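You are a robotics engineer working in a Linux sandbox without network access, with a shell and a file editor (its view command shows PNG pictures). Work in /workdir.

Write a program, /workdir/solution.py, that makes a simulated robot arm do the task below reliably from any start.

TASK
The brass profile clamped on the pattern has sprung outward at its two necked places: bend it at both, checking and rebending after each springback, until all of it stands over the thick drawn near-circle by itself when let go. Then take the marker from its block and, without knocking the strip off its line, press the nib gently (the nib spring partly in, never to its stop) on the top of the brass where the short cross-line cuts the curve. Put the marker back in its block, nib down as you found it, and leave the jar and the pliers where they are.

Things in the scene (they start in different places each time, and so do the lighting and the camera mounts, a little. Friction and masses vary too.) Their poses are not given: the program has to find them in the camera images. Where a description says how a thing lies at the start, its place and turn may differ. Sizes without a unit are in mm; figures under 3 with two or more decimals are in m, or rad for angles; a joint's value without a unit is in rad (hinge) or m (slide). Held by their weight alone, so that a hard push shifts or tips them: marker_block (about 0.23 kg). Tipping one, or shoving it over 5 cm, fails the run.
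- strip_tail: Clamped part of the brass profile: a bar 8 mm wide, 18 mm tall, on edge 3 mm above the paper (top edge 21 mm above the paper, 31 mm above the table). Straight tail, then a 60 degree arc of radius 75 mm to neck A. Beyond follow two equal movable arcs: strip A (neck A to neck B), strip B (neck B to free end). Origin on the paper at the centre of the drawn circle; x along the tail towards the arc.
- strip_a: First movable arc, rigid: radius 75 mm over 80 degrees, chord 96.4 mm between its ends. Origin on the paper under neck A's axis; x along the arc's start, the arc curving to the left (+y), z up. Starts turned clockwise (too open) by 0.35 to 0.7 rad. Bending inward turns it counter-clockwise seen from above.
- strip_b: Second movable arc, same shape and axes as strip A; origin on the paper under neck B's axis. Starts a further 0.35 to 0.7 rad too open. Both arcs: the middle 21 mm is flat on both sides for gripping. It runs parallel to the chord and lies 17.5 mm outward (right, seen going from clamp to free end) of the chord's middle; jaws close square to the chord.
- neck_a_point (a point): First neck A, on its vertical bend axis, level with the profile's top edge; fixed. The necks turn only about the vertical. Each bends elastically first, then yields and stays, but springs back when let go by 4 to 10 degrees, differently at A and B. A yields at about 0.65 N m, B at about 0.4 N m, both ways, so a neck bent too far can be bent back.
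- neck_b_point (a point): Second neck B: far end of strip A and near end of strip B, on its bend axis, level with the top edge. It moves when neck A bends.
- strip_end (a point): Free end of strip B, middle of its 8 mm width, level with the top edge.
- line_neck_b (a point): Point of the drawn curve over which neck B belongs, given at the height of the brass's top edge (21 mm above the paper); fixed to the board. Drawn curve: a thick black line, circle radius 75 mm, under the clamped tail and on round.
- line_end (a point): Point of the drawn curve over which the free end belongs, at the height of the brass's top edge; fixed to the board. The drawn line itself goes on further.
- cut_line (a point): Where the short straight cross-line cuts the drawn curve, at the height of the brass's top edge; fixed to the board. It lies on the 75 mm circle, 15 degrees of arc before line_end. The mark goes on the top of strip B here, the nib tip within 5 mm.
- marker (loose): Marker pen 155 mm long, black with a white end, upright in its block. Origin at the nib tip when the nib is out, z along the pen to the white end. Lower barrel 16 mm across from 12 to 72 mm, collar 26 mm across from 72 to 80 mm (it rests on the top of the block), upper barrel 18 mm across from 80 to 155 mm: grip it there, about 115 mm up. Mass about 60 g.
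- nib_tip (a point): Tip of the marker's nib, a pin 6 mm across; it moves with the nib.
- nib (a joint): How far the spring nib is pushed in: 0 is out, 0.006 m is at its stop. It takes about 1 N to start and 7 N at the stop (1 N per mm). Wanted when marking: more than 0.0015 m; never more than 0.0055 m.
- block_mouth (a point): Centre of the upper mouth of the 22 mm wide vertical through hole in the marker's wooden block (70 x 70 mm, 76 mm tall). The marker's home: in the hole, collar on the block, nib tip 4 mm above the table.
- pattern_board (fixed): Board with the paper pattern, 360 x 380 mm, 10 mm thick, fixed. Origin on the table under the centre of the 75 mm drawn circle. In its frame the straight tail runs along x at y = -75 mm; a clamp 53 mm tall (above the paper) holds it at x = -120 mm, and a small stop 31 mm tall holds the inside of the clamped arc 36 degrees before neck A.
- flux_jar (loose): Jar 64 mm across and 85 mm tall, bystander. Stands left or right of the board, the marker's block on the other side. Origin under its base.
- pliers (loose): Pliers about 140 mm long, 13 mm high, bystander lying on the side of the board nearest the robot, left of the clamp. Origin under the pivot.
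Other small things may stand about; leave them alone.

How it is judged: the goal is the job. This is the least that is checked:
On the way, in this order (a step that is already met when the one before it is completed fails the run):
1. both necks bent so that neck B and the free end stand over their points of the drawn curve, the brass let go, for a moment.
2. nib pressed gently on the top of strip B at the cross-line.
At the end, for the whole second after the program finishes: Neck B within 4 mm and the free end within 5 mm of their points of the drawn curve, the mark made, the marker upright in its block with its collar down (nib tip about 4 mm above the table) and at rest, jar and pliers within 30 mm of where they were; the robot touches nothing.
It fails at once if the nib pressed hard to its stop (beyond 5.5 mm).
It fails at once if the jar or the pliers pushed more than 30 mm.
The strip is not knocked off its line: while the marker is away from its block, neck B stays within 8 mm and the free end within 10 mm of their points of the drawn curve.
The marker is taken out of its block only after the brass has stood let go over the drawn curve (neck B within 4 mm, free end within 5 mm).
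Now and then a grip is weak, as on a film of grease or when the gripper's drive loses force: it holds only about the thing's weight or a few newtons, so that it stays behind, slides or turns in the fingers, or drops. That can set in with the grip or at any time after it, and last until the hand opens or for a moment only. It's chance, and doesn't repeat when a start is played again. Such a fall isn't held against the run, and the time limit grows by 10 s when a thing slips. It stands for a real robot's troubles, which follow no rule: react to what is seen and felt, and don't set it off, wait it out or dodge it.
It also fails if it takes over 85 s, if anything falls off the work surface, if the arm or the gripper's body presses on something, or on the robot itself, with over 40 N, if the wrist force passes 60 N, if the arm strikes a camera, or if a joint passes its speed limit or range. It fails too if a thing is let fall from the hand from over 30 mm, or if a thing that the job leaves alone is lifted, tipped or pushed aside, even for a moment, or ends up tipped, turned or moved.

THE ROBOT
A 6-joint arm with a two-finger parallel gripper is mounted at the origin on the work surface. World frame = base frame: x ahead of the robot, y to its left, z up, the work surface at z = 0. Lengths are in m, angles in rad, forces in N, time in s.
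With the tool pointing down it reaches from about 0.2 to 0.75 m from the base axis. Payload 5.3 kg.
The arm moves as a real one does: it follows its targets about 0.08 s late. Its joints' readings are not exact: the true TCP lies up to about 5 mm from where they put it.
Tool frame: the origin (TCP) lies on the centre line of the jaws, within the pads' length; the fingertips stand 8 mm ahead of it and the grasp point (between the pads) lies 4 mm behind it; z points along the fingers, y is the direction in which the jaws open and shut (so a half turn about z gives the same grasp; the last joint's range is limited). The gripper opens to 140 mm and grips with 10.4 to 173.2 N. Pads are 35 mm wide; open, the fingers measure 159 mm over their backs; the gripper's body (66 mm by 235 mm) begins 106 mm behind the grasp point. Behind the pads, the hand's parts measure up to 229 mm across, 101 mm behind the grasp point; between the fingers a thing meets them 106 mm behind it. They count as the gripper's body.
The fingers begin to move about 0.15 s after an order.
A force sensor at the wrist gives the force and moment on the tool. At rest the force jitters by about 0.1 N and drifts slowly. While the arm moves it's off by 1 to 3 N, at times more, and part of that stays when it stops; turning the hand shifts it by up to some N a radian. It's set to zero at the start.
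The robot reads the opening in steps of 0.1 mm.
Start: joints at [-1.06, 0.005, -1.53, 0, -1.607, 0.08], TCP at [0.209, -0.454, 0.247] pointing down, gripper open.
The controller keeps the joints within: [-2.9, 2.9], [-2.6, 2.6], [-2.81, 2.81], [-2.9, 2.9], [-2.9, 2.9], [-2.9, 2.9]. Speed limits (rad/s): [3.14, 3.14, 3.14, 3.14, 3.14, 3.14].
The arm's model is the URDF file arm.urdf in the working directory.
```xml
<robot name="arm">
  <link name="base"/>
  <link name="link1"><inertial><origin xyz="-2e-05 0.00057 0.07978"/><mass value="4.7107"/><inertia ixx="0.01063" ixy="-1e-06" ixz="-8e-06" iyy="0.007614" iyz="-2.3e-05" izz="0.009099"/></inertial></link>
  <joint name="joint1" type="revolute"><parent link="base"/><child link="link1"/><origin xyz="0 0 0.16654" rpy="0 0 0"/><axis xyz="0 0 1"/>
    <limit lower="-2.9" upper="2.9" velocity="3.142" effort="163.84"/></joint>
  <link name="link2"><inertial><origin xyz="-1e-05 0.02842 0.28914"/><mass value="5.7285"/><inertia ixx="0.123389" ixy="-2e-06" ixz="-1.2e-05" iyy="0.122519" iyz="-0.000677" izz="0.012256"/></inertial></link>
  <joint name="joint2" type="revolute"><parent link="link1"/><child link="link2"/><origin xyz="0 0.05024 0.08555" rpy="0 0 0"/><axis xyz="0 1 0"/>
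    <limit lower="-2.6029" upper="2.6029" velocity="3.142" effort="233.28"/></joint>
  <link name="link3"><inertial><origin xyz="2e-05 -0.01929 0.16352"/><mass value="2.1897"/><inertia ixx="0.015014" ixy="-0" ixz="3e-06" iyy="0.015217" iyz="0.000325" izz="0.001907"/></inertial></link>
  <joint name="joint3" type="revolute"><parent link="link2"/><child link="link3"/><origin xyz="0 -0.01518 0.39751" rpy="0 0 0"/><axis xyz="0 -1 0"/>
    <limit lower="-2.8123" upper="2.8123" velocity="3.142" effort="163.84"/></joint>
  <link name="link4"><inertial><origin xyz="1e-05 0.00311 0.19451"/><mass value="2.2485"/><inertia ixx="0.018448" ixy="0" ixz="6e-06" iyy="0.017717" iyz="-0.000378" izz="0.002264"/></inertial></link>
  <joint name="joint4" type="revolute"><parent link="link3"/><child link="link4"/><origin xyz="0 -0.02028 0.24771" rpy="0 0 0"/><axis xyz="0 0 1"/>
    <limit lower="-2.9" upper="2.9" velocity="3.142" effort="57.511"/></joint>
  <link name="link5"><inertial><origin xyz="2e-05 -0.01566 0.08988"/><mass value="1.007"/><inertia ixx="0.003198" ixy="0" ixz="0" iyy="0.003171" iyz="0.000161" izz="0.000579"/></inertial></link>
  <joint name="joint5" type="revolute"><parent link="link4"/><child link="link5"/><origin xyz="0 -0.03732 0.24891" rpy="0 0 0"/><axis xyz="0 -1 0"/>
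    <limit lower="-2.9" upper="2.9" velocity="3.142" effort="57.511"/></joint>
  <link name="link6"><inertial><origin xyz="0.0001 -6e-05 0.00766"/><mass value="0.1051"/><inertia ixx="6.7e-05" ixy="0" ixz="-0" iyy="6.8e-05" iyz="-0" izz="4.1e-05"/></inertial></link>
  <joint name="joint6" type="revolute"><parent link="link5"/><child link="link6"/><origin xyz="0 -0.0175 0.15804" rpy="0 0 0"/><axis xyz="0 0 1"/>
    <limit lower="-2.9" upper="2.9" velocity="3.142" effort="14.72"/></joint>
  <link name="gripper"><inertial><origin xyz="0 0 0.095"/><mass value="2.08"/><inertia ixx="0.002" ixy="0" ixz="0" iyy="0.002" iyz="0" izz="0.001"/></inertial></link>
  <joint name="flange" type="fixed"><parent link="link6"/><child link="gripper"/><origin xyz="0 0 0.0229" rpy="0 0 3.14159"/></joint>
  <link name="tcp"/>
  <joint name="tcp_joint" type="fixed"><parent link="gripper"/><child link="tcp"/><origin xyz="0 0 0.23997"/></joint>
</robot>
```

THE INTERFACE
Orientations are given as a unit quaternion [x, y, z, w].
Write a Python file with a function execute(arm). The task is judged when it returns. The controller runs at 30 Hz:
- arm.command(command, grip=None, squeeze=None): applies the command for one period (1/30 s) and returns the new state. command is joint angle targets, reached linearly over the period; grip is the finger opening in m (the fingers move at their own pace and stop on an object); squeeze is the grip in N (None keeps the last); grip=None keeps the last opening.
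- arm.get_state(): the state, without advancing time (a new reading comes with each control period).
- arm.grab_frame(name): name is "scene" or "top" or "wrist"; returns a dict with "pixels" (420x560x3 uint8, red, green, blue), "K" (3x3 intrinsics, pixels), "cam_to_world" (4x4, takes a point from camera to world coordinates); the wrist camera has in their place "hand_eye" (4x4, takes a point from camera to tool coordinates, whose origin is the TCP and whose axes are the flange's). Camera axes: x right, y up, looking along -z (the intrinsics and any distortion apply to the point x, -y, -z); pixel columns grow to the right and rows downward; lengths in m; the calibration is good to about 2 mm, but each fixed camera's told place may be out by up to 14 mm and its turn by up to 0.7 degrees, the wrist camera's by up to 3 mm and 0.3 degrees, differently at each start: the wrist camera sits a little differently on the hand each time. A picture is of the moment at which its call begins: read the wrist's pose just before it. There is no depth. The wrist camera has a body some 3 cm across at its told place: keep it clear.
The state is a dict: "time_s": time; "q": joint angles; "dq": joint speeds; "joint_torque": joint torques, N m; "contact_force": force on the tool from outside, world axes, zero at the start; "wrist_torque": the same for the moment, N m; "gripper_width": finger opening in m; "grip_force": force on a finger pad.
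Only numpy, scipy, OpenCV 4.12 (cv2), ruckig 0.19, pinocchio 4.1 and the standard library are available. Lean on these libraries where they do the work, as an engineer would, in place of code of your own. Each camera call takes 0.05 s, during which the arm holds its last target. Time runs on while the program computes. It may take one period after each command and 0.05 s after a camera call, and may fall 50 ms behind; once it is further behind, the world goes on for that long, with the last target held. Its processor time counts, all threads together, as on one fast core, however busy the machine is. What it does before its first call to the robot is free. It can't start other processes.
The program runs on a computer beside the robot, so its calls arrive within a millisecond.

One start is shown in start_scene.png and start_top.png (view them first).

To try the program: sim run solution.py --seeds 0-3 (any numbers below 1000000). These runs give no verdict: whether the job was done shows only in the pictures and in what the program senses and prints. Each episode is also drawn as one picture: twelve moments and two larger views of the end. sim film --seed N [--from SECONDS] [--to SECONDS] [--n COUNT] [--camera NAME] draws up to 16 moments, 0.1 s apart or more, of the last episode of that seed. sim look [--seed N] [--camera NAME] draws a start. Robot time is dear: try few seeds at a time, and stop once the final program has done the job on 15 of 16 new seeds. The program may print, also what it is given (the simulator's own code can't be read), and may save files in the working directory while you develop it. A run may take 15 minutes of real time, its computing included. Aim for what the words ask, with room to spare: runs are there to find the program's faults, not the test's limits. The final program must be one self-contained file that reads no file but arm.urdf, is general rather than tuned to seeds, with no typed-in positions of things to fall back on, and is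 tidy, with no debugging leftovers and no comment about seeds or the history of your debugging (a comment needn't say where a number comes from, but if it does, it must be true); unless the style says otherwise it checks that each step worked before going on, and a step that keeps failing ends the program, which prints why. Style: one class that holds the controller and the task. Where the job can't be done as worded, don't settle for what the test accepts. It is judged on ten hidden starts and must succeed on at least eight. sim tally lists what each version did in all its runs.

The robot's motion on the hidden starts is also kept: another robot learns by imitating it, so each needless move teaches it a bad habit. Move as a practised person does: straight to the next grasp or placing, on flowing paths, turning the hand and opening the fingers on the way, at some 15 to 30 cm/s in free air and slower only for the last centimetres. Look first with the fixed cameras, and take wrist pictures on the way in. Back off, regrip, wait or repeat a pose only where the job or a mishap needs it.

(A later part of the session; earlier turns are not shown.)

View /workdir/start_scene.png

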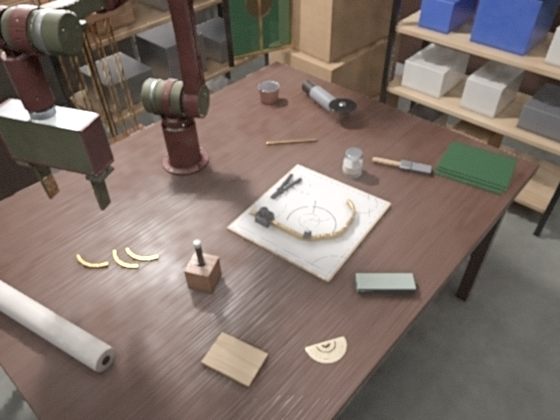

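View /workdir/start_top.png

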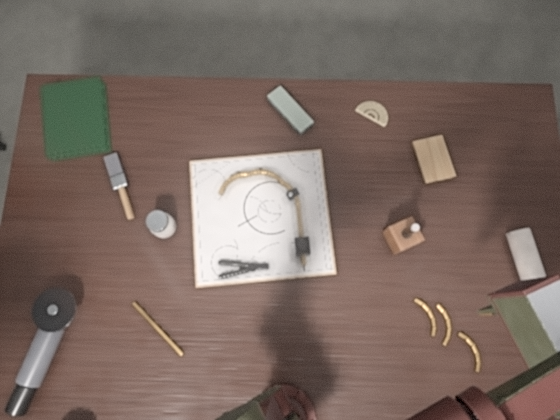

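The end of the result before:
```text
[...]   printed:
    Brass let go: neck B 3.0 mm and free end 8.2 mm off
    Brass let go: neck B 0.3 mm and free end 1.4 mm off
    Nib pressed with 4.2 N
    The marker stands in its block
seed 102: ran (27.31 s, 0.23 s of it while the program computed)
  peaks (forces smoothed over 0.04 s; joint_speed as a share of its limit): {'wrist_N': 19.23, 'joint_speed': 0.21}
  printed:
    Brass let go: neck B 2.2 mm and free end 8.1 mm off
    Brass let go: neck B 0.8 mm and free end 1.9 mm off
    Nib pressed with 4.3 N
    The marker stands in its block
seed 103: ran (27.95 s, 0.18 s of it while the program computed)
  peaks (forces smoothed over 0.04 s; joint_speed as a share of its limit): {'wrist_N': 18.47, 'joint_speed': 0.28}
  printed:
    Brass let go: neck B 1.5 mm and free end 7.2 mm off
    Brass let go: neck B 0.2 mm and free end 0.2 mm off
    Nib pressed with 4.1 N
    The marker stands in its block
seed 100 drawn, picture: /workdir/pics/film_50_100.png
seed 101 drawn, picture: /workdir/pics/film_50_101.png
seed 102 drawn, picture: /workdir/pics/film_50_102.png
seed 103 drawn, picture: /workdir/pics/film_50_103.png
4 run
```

```bash
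cd /workdir && cat > dev/ends.py <<'E'
import sys,glob,cv2,numpy as np
rows=[]
for s in sys.argv[1:]:
    f=sorted(glob.glob(f'pics/film_*_{s}.png'),key=lambda n:int(n.split('_')[1]))[-1];im=cv2.imread(f)[675:]
    cv2.putText(im,s,(200,30),0,1,(0,255,255),2);rows.append(im)
cv2.imwrite('/tmp/e.png',np.vstack(rows))
E
python3 dev/ends.py 100 101 102 103
```

View /tmp/e.png

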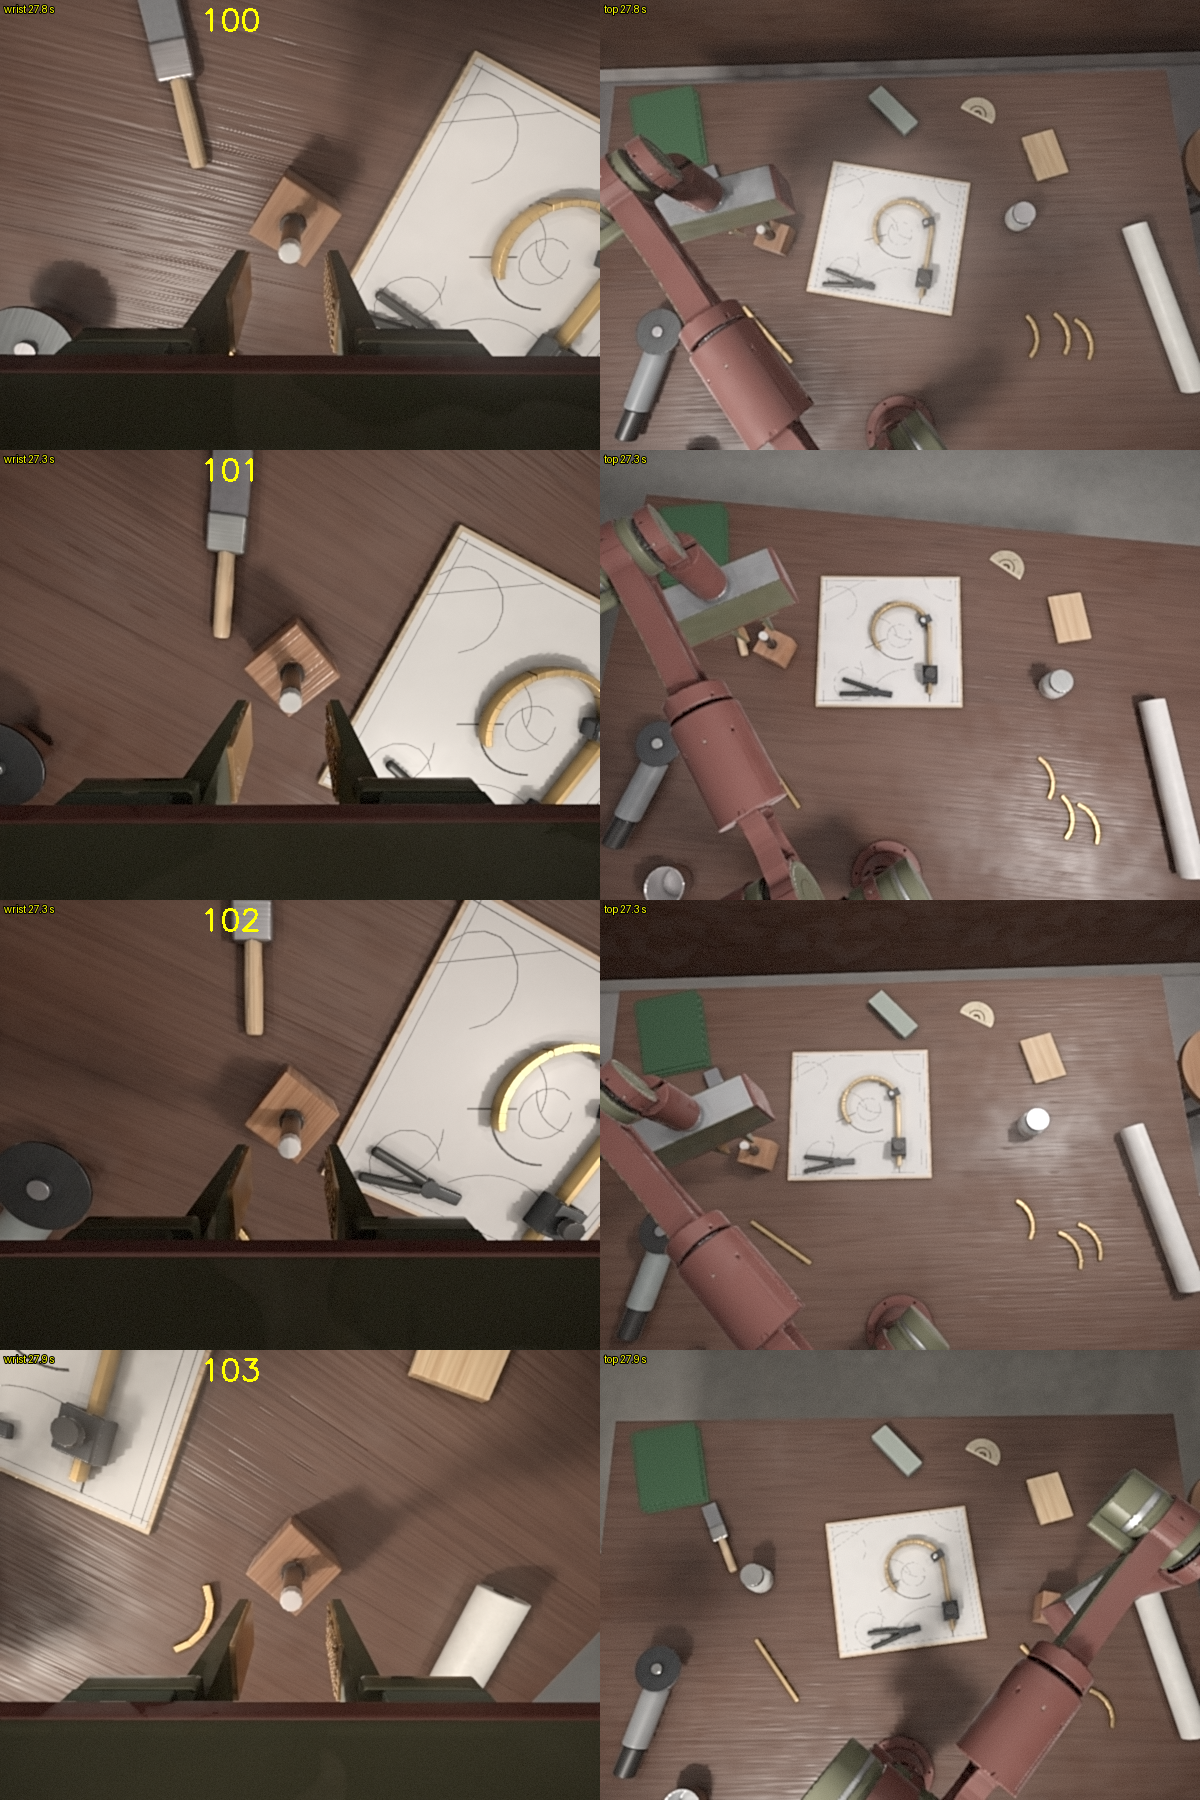

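```bash
cd /workdir && sim run solution.py --seeds 104-107 | grep -v drawn; python3 dev/ends.py 104 105 106 107
```

View /tmp/e.png

```text
seed 104: ran (28.46 s, 0.29 s of it while the program computed)
  peaks (forces smoothed over 0.04 s; joint_speed as a share of its limit): {'wrist_N': 17.88, 'joint_speed': 0.26}
  printed:
    Brass let go: neck B 1.8 mm and free end 7.4 mm off
    Brass let go: neck B 0.8 mm and free end 0.8 mm off
    Nib pressed with 4.4 N
    The marker stands in its block
seed 105: ran (26.5 s, 0.2 s of it while the program computed)
  peaks (forces smoothed over 0.04 s; joint_speed as a share of its limit): {'wrist_N': 17.71, 'joint_speed': 0.2}
  printed:
    Brass let go: neck B 2.1 mm and free end 6.9 mm off
    Brass let go: neck B 0.7 mm and free end 0.7 mm off
    Nib pressed with 4.4 N
    The marker stands in its block
seed 106: ran (27.13 s, 0.33 s of it while the program computed)
  peaks (forces smoothed over 0.04 s; joint_speed as a share of its limit): {'wrist_N': 14.05, 'joint_speed': 0.2}
  printed:
    Brass let go: neck B 3.3 mm and free end 8.9 mm off
    Brass let go: neck B 0.5 mm and free end 0.6 mm off
    Nib pressed with 4.3 N
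    The marker stands in its block
seed 107: ran (26.78 s, 0.38 s of it while the program computed)
  peaks (forces smoothed over 0.04 s; joint_speed as a share of its limit): {'wrist_N': 16.07, 'joint_speed': 0.29}
  printed:
    Brass let go: neck B 2.9 mm and free end 7.8 mm off
    Brass let go: neck B 0.4 mm and free end 0.5 mm off
    Nib pressed with 4.1 N
    The marker stands in its block
4 run
```

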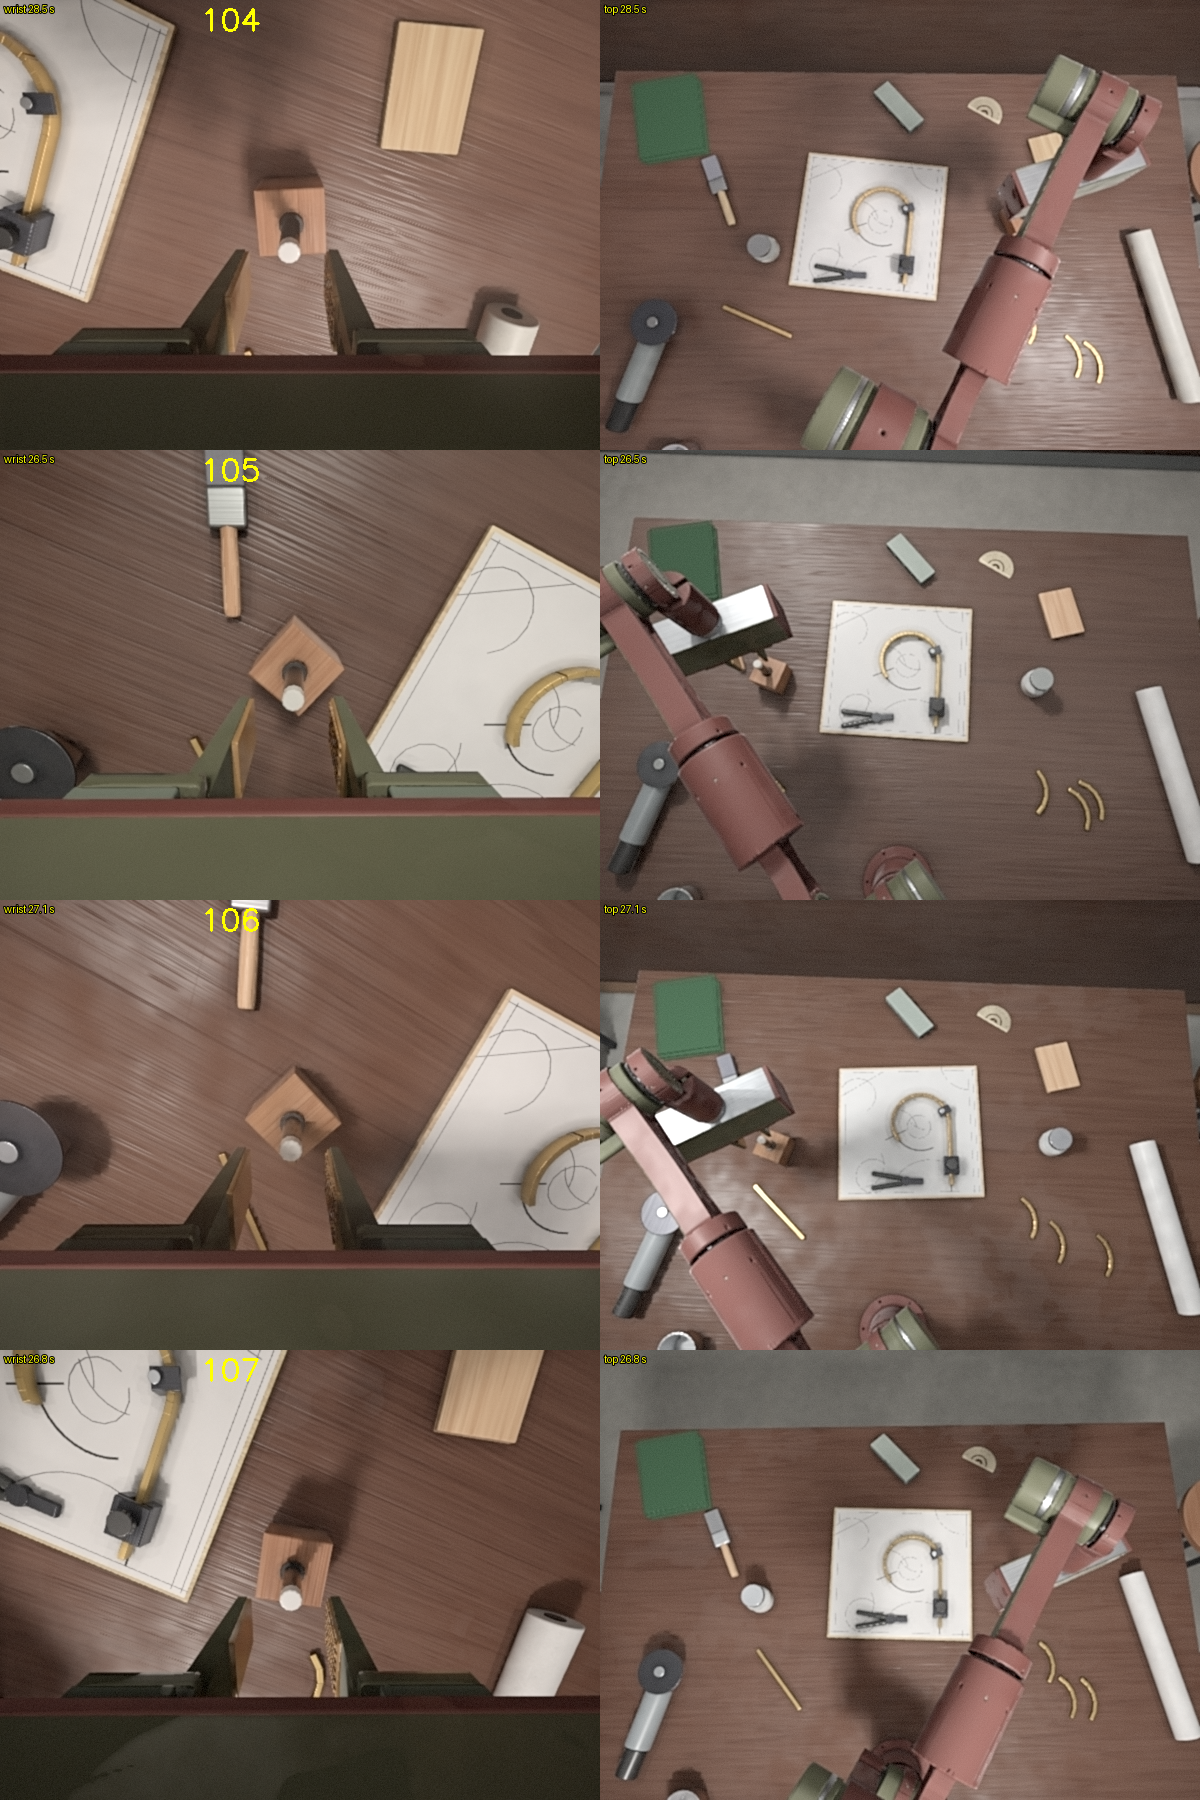

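```bash
cd /workdir && sim run solution.py --seeds 108-111 | grep -v drawn; python3 dev/ends.py 108 109 110 111; sim film --seed 105 --from 19.3 --to 21.3 --n 4 --camera wrist
```

View /tmp/e.png

```text
seed 108: ran (27.44 s, 0.28 s of it while the program computed)
  peaks (forces smoothed over 0.04 s; joint_speed as a share of its limit): {'wrist_N': 20.72, 'joint_speed': 0.26}
  printed:
    Brass let go: neck B 2.0 mm and free end 8.5 mm off
    Brass let go: neck B 0.7 mm and free end 0.7 mm off
    Nib pressed with 4.3 N
    The marker stands in its block
seed 109: ran (26.42 s, 0.25 s of it while the program computed)
  peaks (forces smoothed over 0.04 s; joint_speed as a share of its limit): {'wrist_N': 24.66, 'joint_speed': 0.2}
  printed:
    Brass let go: neck B 1.0 mm and free end 7.5 mm off
    Brass let go: neck B 0.1 mm and free end 0.5 mm off
    Nib pressed with 4.3 N
    The marker stands in its block
seed 110: ran (26.33 s, 0.33 s of it while the program computed)
  peaks (forces smoothed over 0.04 s; joint_speed as a share of its limit): {'wrist_N': 19.22, 'joint_speed': 0.21}
  printed:
    Brass let go: neck B 1.9 mm and free end 7.7 mm off
    Brass let go: neck B 0.5 mm and free end 0.9 mm off
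    Nib pressed with 4.1 N
    The marker stands in its block
seed 111: ran (27.65 s, 0.18 s of it while the program computed)
  peaks (forces smoothed over 0.04 s; joint_speed as a share of its limit): {'wrist_N': 13.43, 'joint_speed': 0.29}
  printed:
    Brass let go: neck B 2.4 mm and free end 8.4 mm off
    Brass let go: neck B 0.4 mm and free end 0.5 mm off
    Nib pressed with 4.0 N
    The marker stands in its block
4 run
picture: /workdir/pics/part_1_105.png
```

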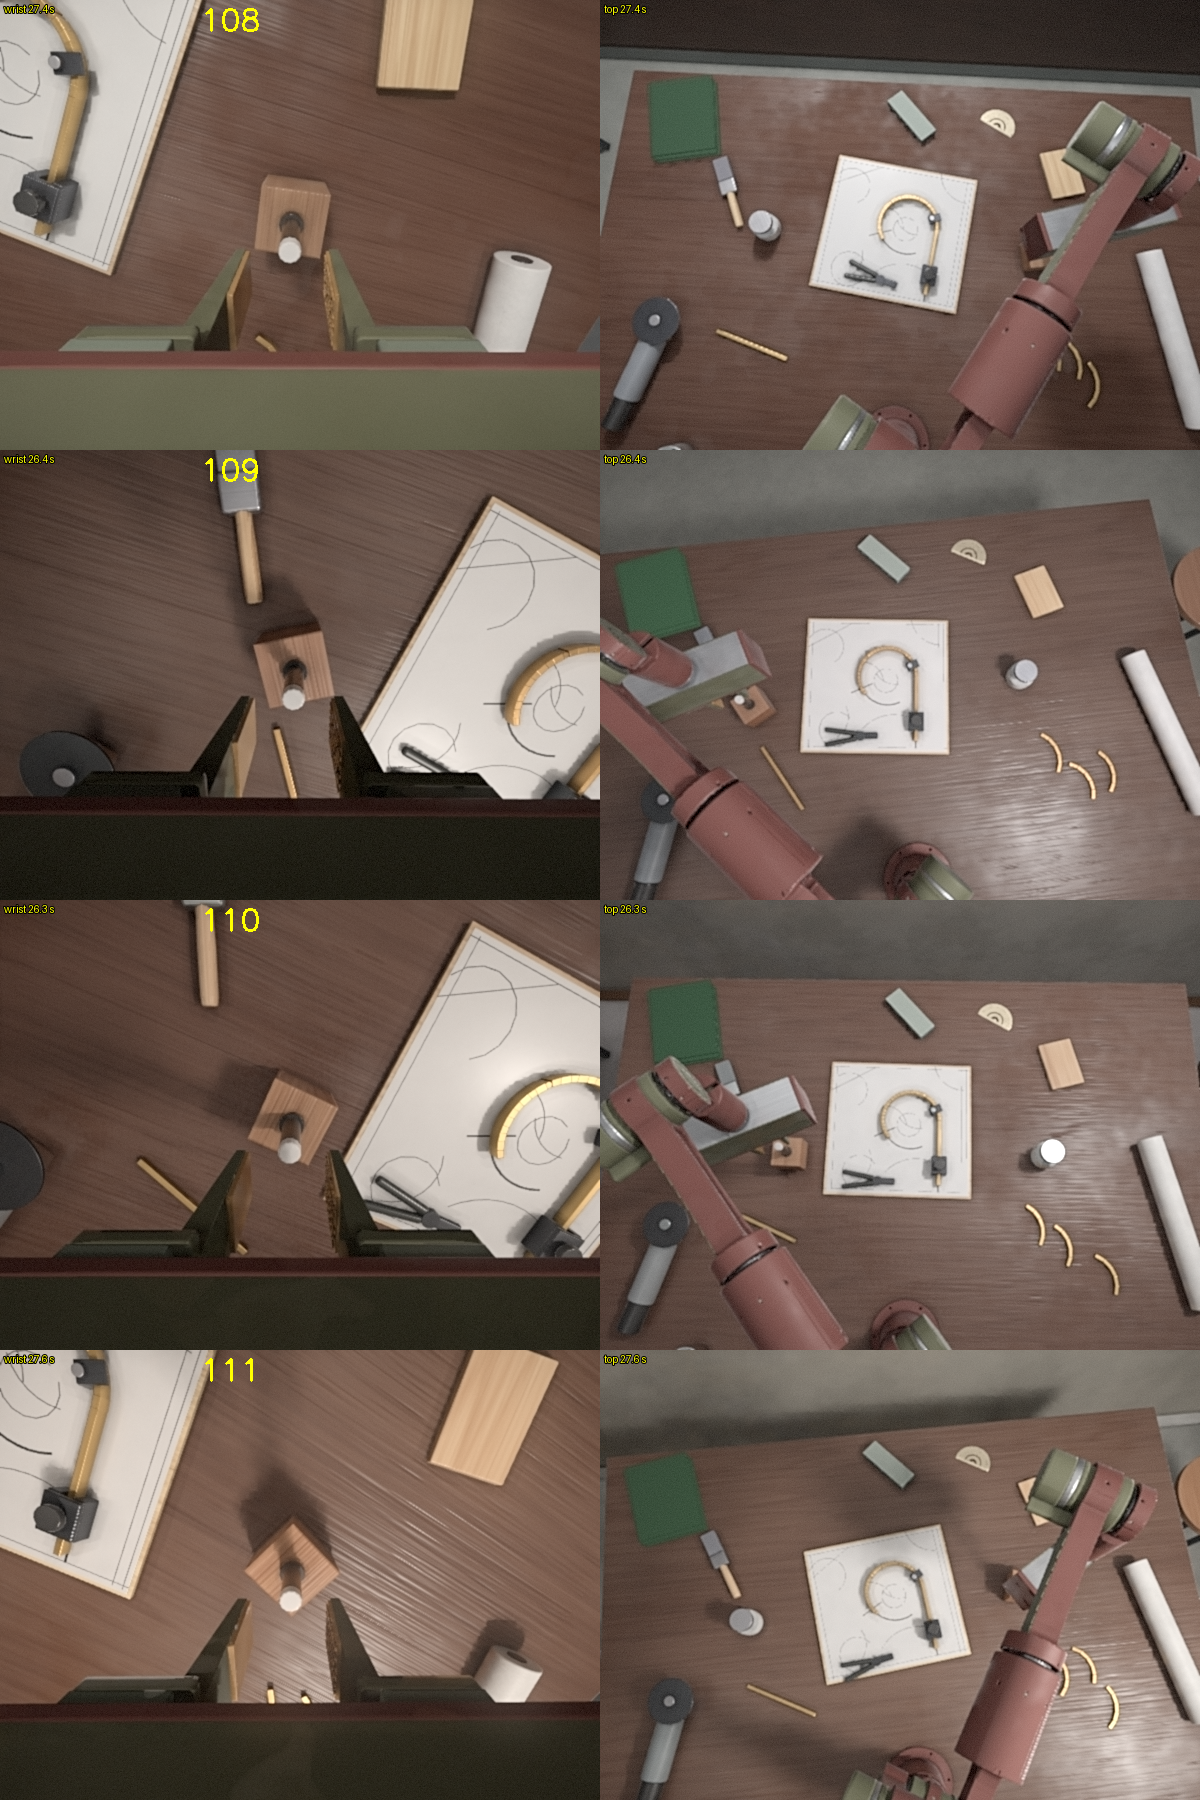

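View /workdir/pics/part_1_105.png

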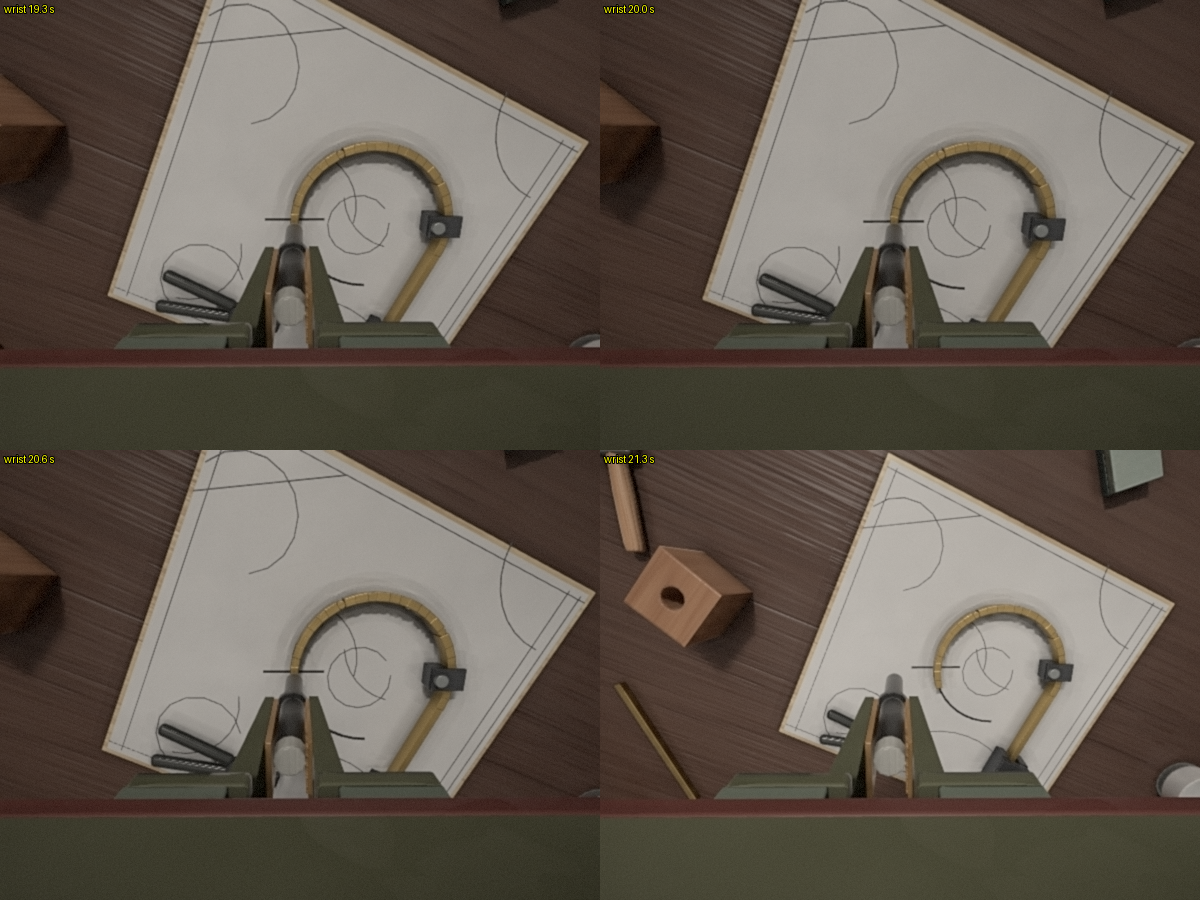

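```bash
cd /workdir && sim run solution.py --seeds 112-115 | grep -v drawn; python3 dev/ends.py 112 113 114 115; sim tally | tail -7
```

View /tmp/e.png

```text
seed 112: ran (28.45 s, 0.65 s of it while the program computed)
  peaks (forces smoothed over 0.04 s; joint_speed as a share of its limit): {'wrist_N': 19.08, 'joint_speed': 0.26}
  printed:
    Brass let go: neck B 1.6 mm and free end 7.7 mm off
    Brass let go: neck B 0.7 mm and free end 0.6 mm off
    Nib pressed with 4.1 N
    The marker stands in its block
seed 113: ran (30.32 s, 0.5 s of it while the program computed)
  peaks (forces smoothed over 0.04 s; joint_speed as a share of its limit): {'wrist_N': 21.21, 'joint_speed': 0.22}
  printed:
    Brass let go: neck B 1.2 mm and free end 7.3 mm off
    Brass let go: neck B 0.3 mm and free end 1.0 mm off
    The marker slid -12.0 mm in the fingers
    The marker slid 11.0 mm in the fingers
    Nib pressed with 4.5 N
    The marker stands in its block
seed 114: ran (27.41 s, 0.64 s of it while the program computed)
  peaks (forces smoothed over 0.04 s; joint_speed as a share of its limit): {'wrist_N': 16.53, 'joint_speed': 0.21}
  printed:
    Brass let go: neck B 2.5 mm and free end 7.9 mm off
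    Brass let go: neck B 0.1 mm and free end 0.1 mm off
    Nib pressed with 4.0 N
    The marker stands in its block
seed 115: ran (28.42 s, 0.48 s of it while the program computed)
  peaks (forces smoothed over 0.04 s; joint_speed as a share of its limit): {'wrist_N': 13.14, 'joint_speed': 0.26}
  printed:
    Brass let go: neck B 2.3 mm and free end 8.4 mm off
    Brass let go: neck B 0.0 mm and free end 0.2 mm off
    Nib pressed with 4.4 N
    The marker stands in its block
4 run
version 12, dev/traced.py: 1 runs, on seeds 13; peak wrist force 20 N, highest fall 11 mm, largest shift of a thing to be left alone 0 mm
version 13, dev/traced.py: 1 runs, on seeds 13; peak wrist force 20 N, highest fall 14 mm, largest shift of a thing to be left alone 0 mm
version 14, dev/traced.py: 1 runs, on seeds 14; peak wrist force 54 N, highest fall 86 mm, largest shift of a thing to be left alone 13 mm
version 15, dev/traced.py: 1 runs, on seeds 15; peak wrist force 20 N, highest fall 94 mm, largest shift of a thing to be left alone 0 mm
version 16, dev/traced.py: 1 runs, on seeds 15; peak wrist force 21 N, highest fall 83 mm, largest shift of a thing to be left alone 0 mm
version 17, dev/traced.py: 1 runs, on seeds 16; peak wrist force 17 N, highest fall 83 mm, largest shift of a thing to be left alone 0 mm
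version 18, solution.py as it stands: 16 runs, on seeds 100-115; peak wrist force 26 N, highest fall 0 mm, largest shift of a thing to be left alone 0 mm
```

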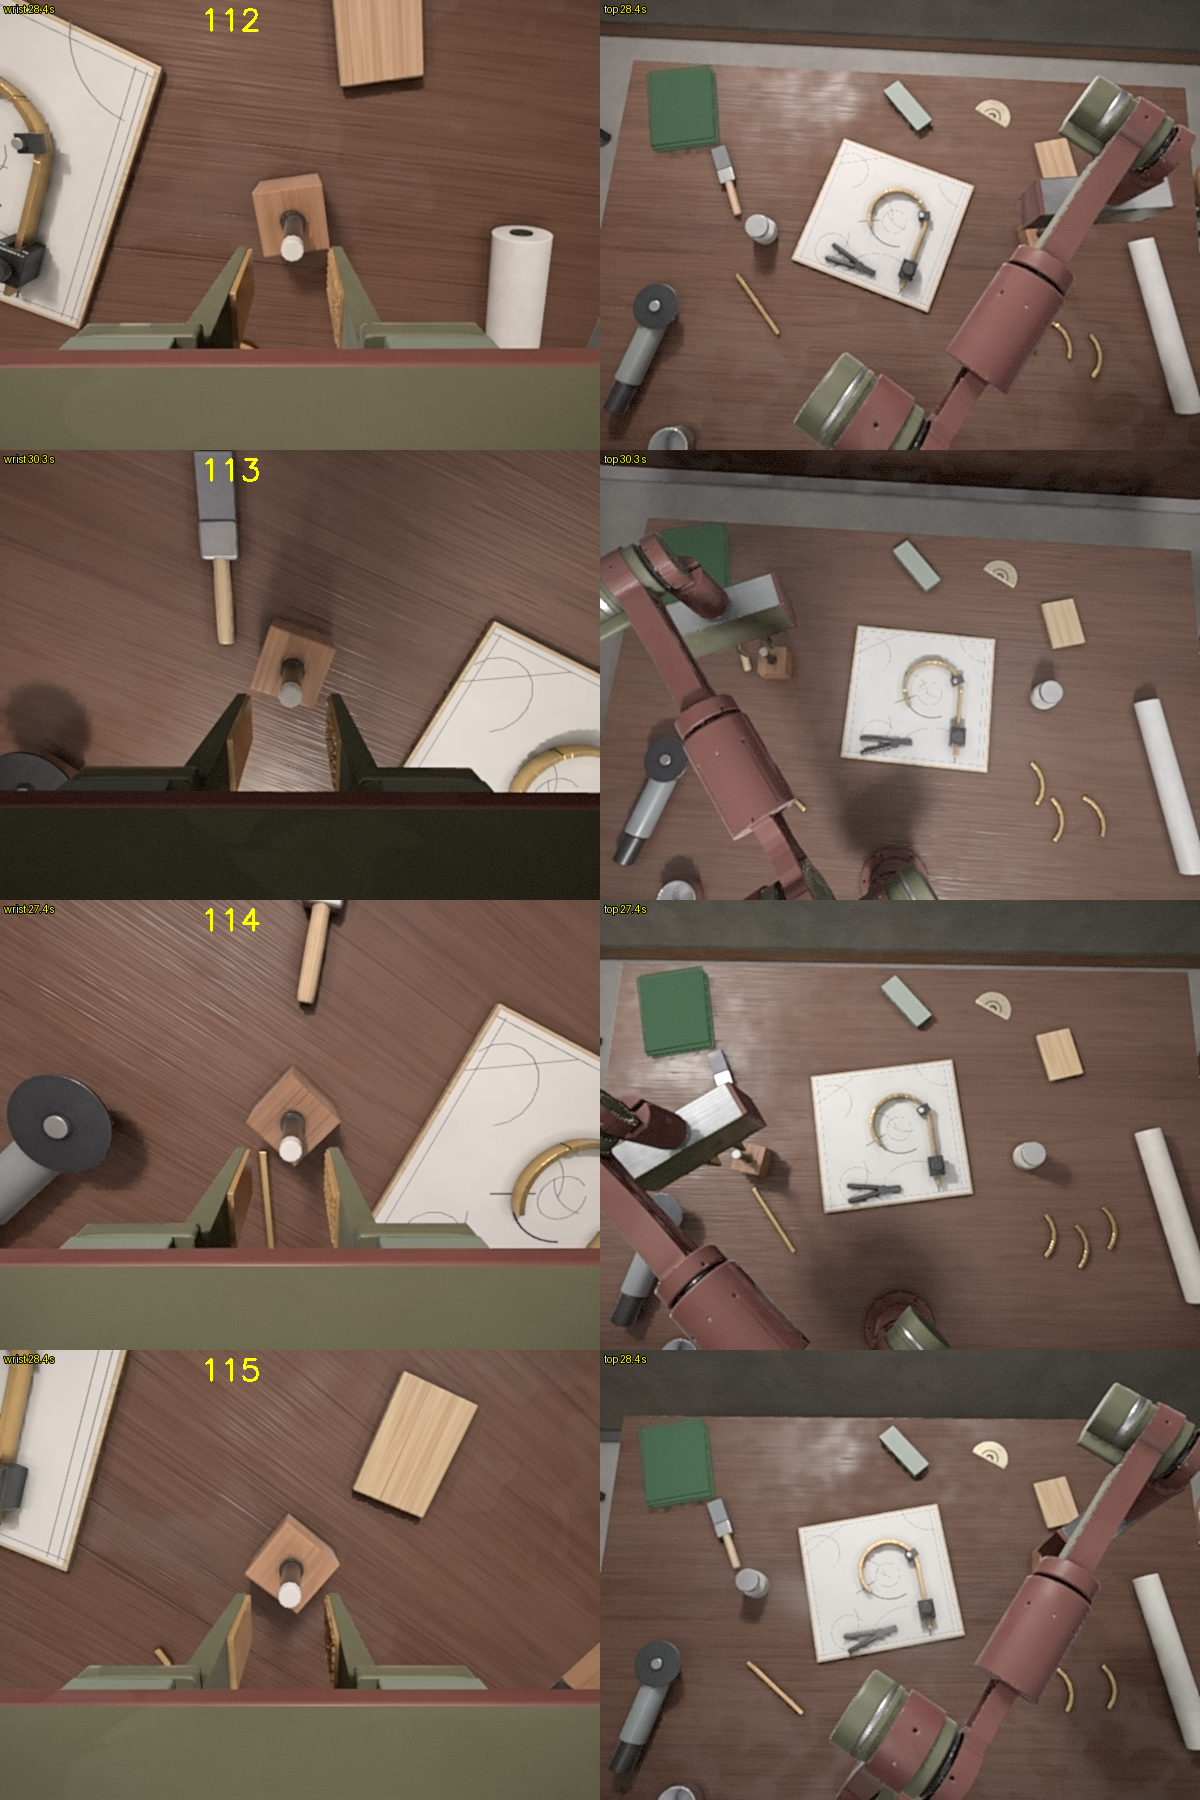

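```bash
cd /workdir && sim film --seed 113 --from 15.5 --to 23 --n 16 --camera wrist
```

```text
picture: /workdir/pics/part_2_113.png
```

View /workdir/pics/part_2_113.png

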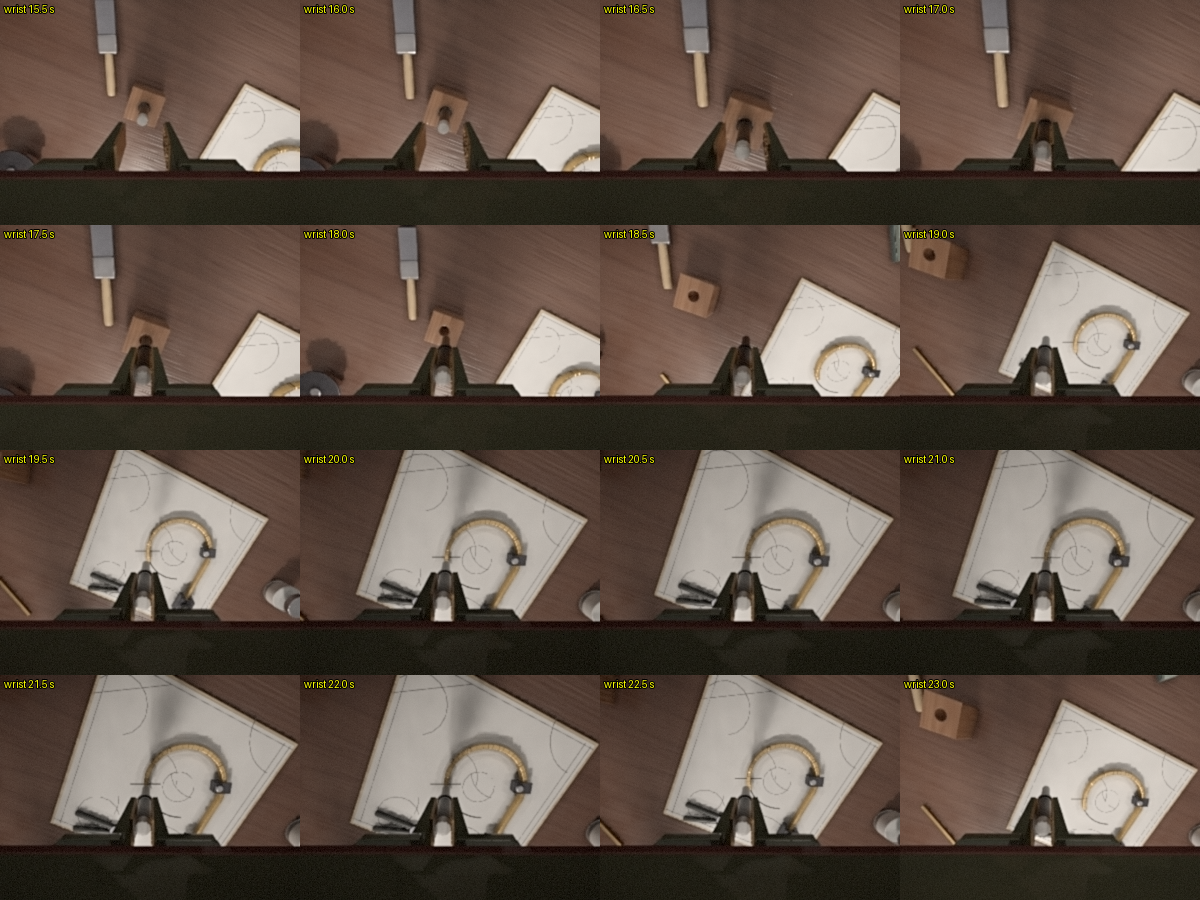

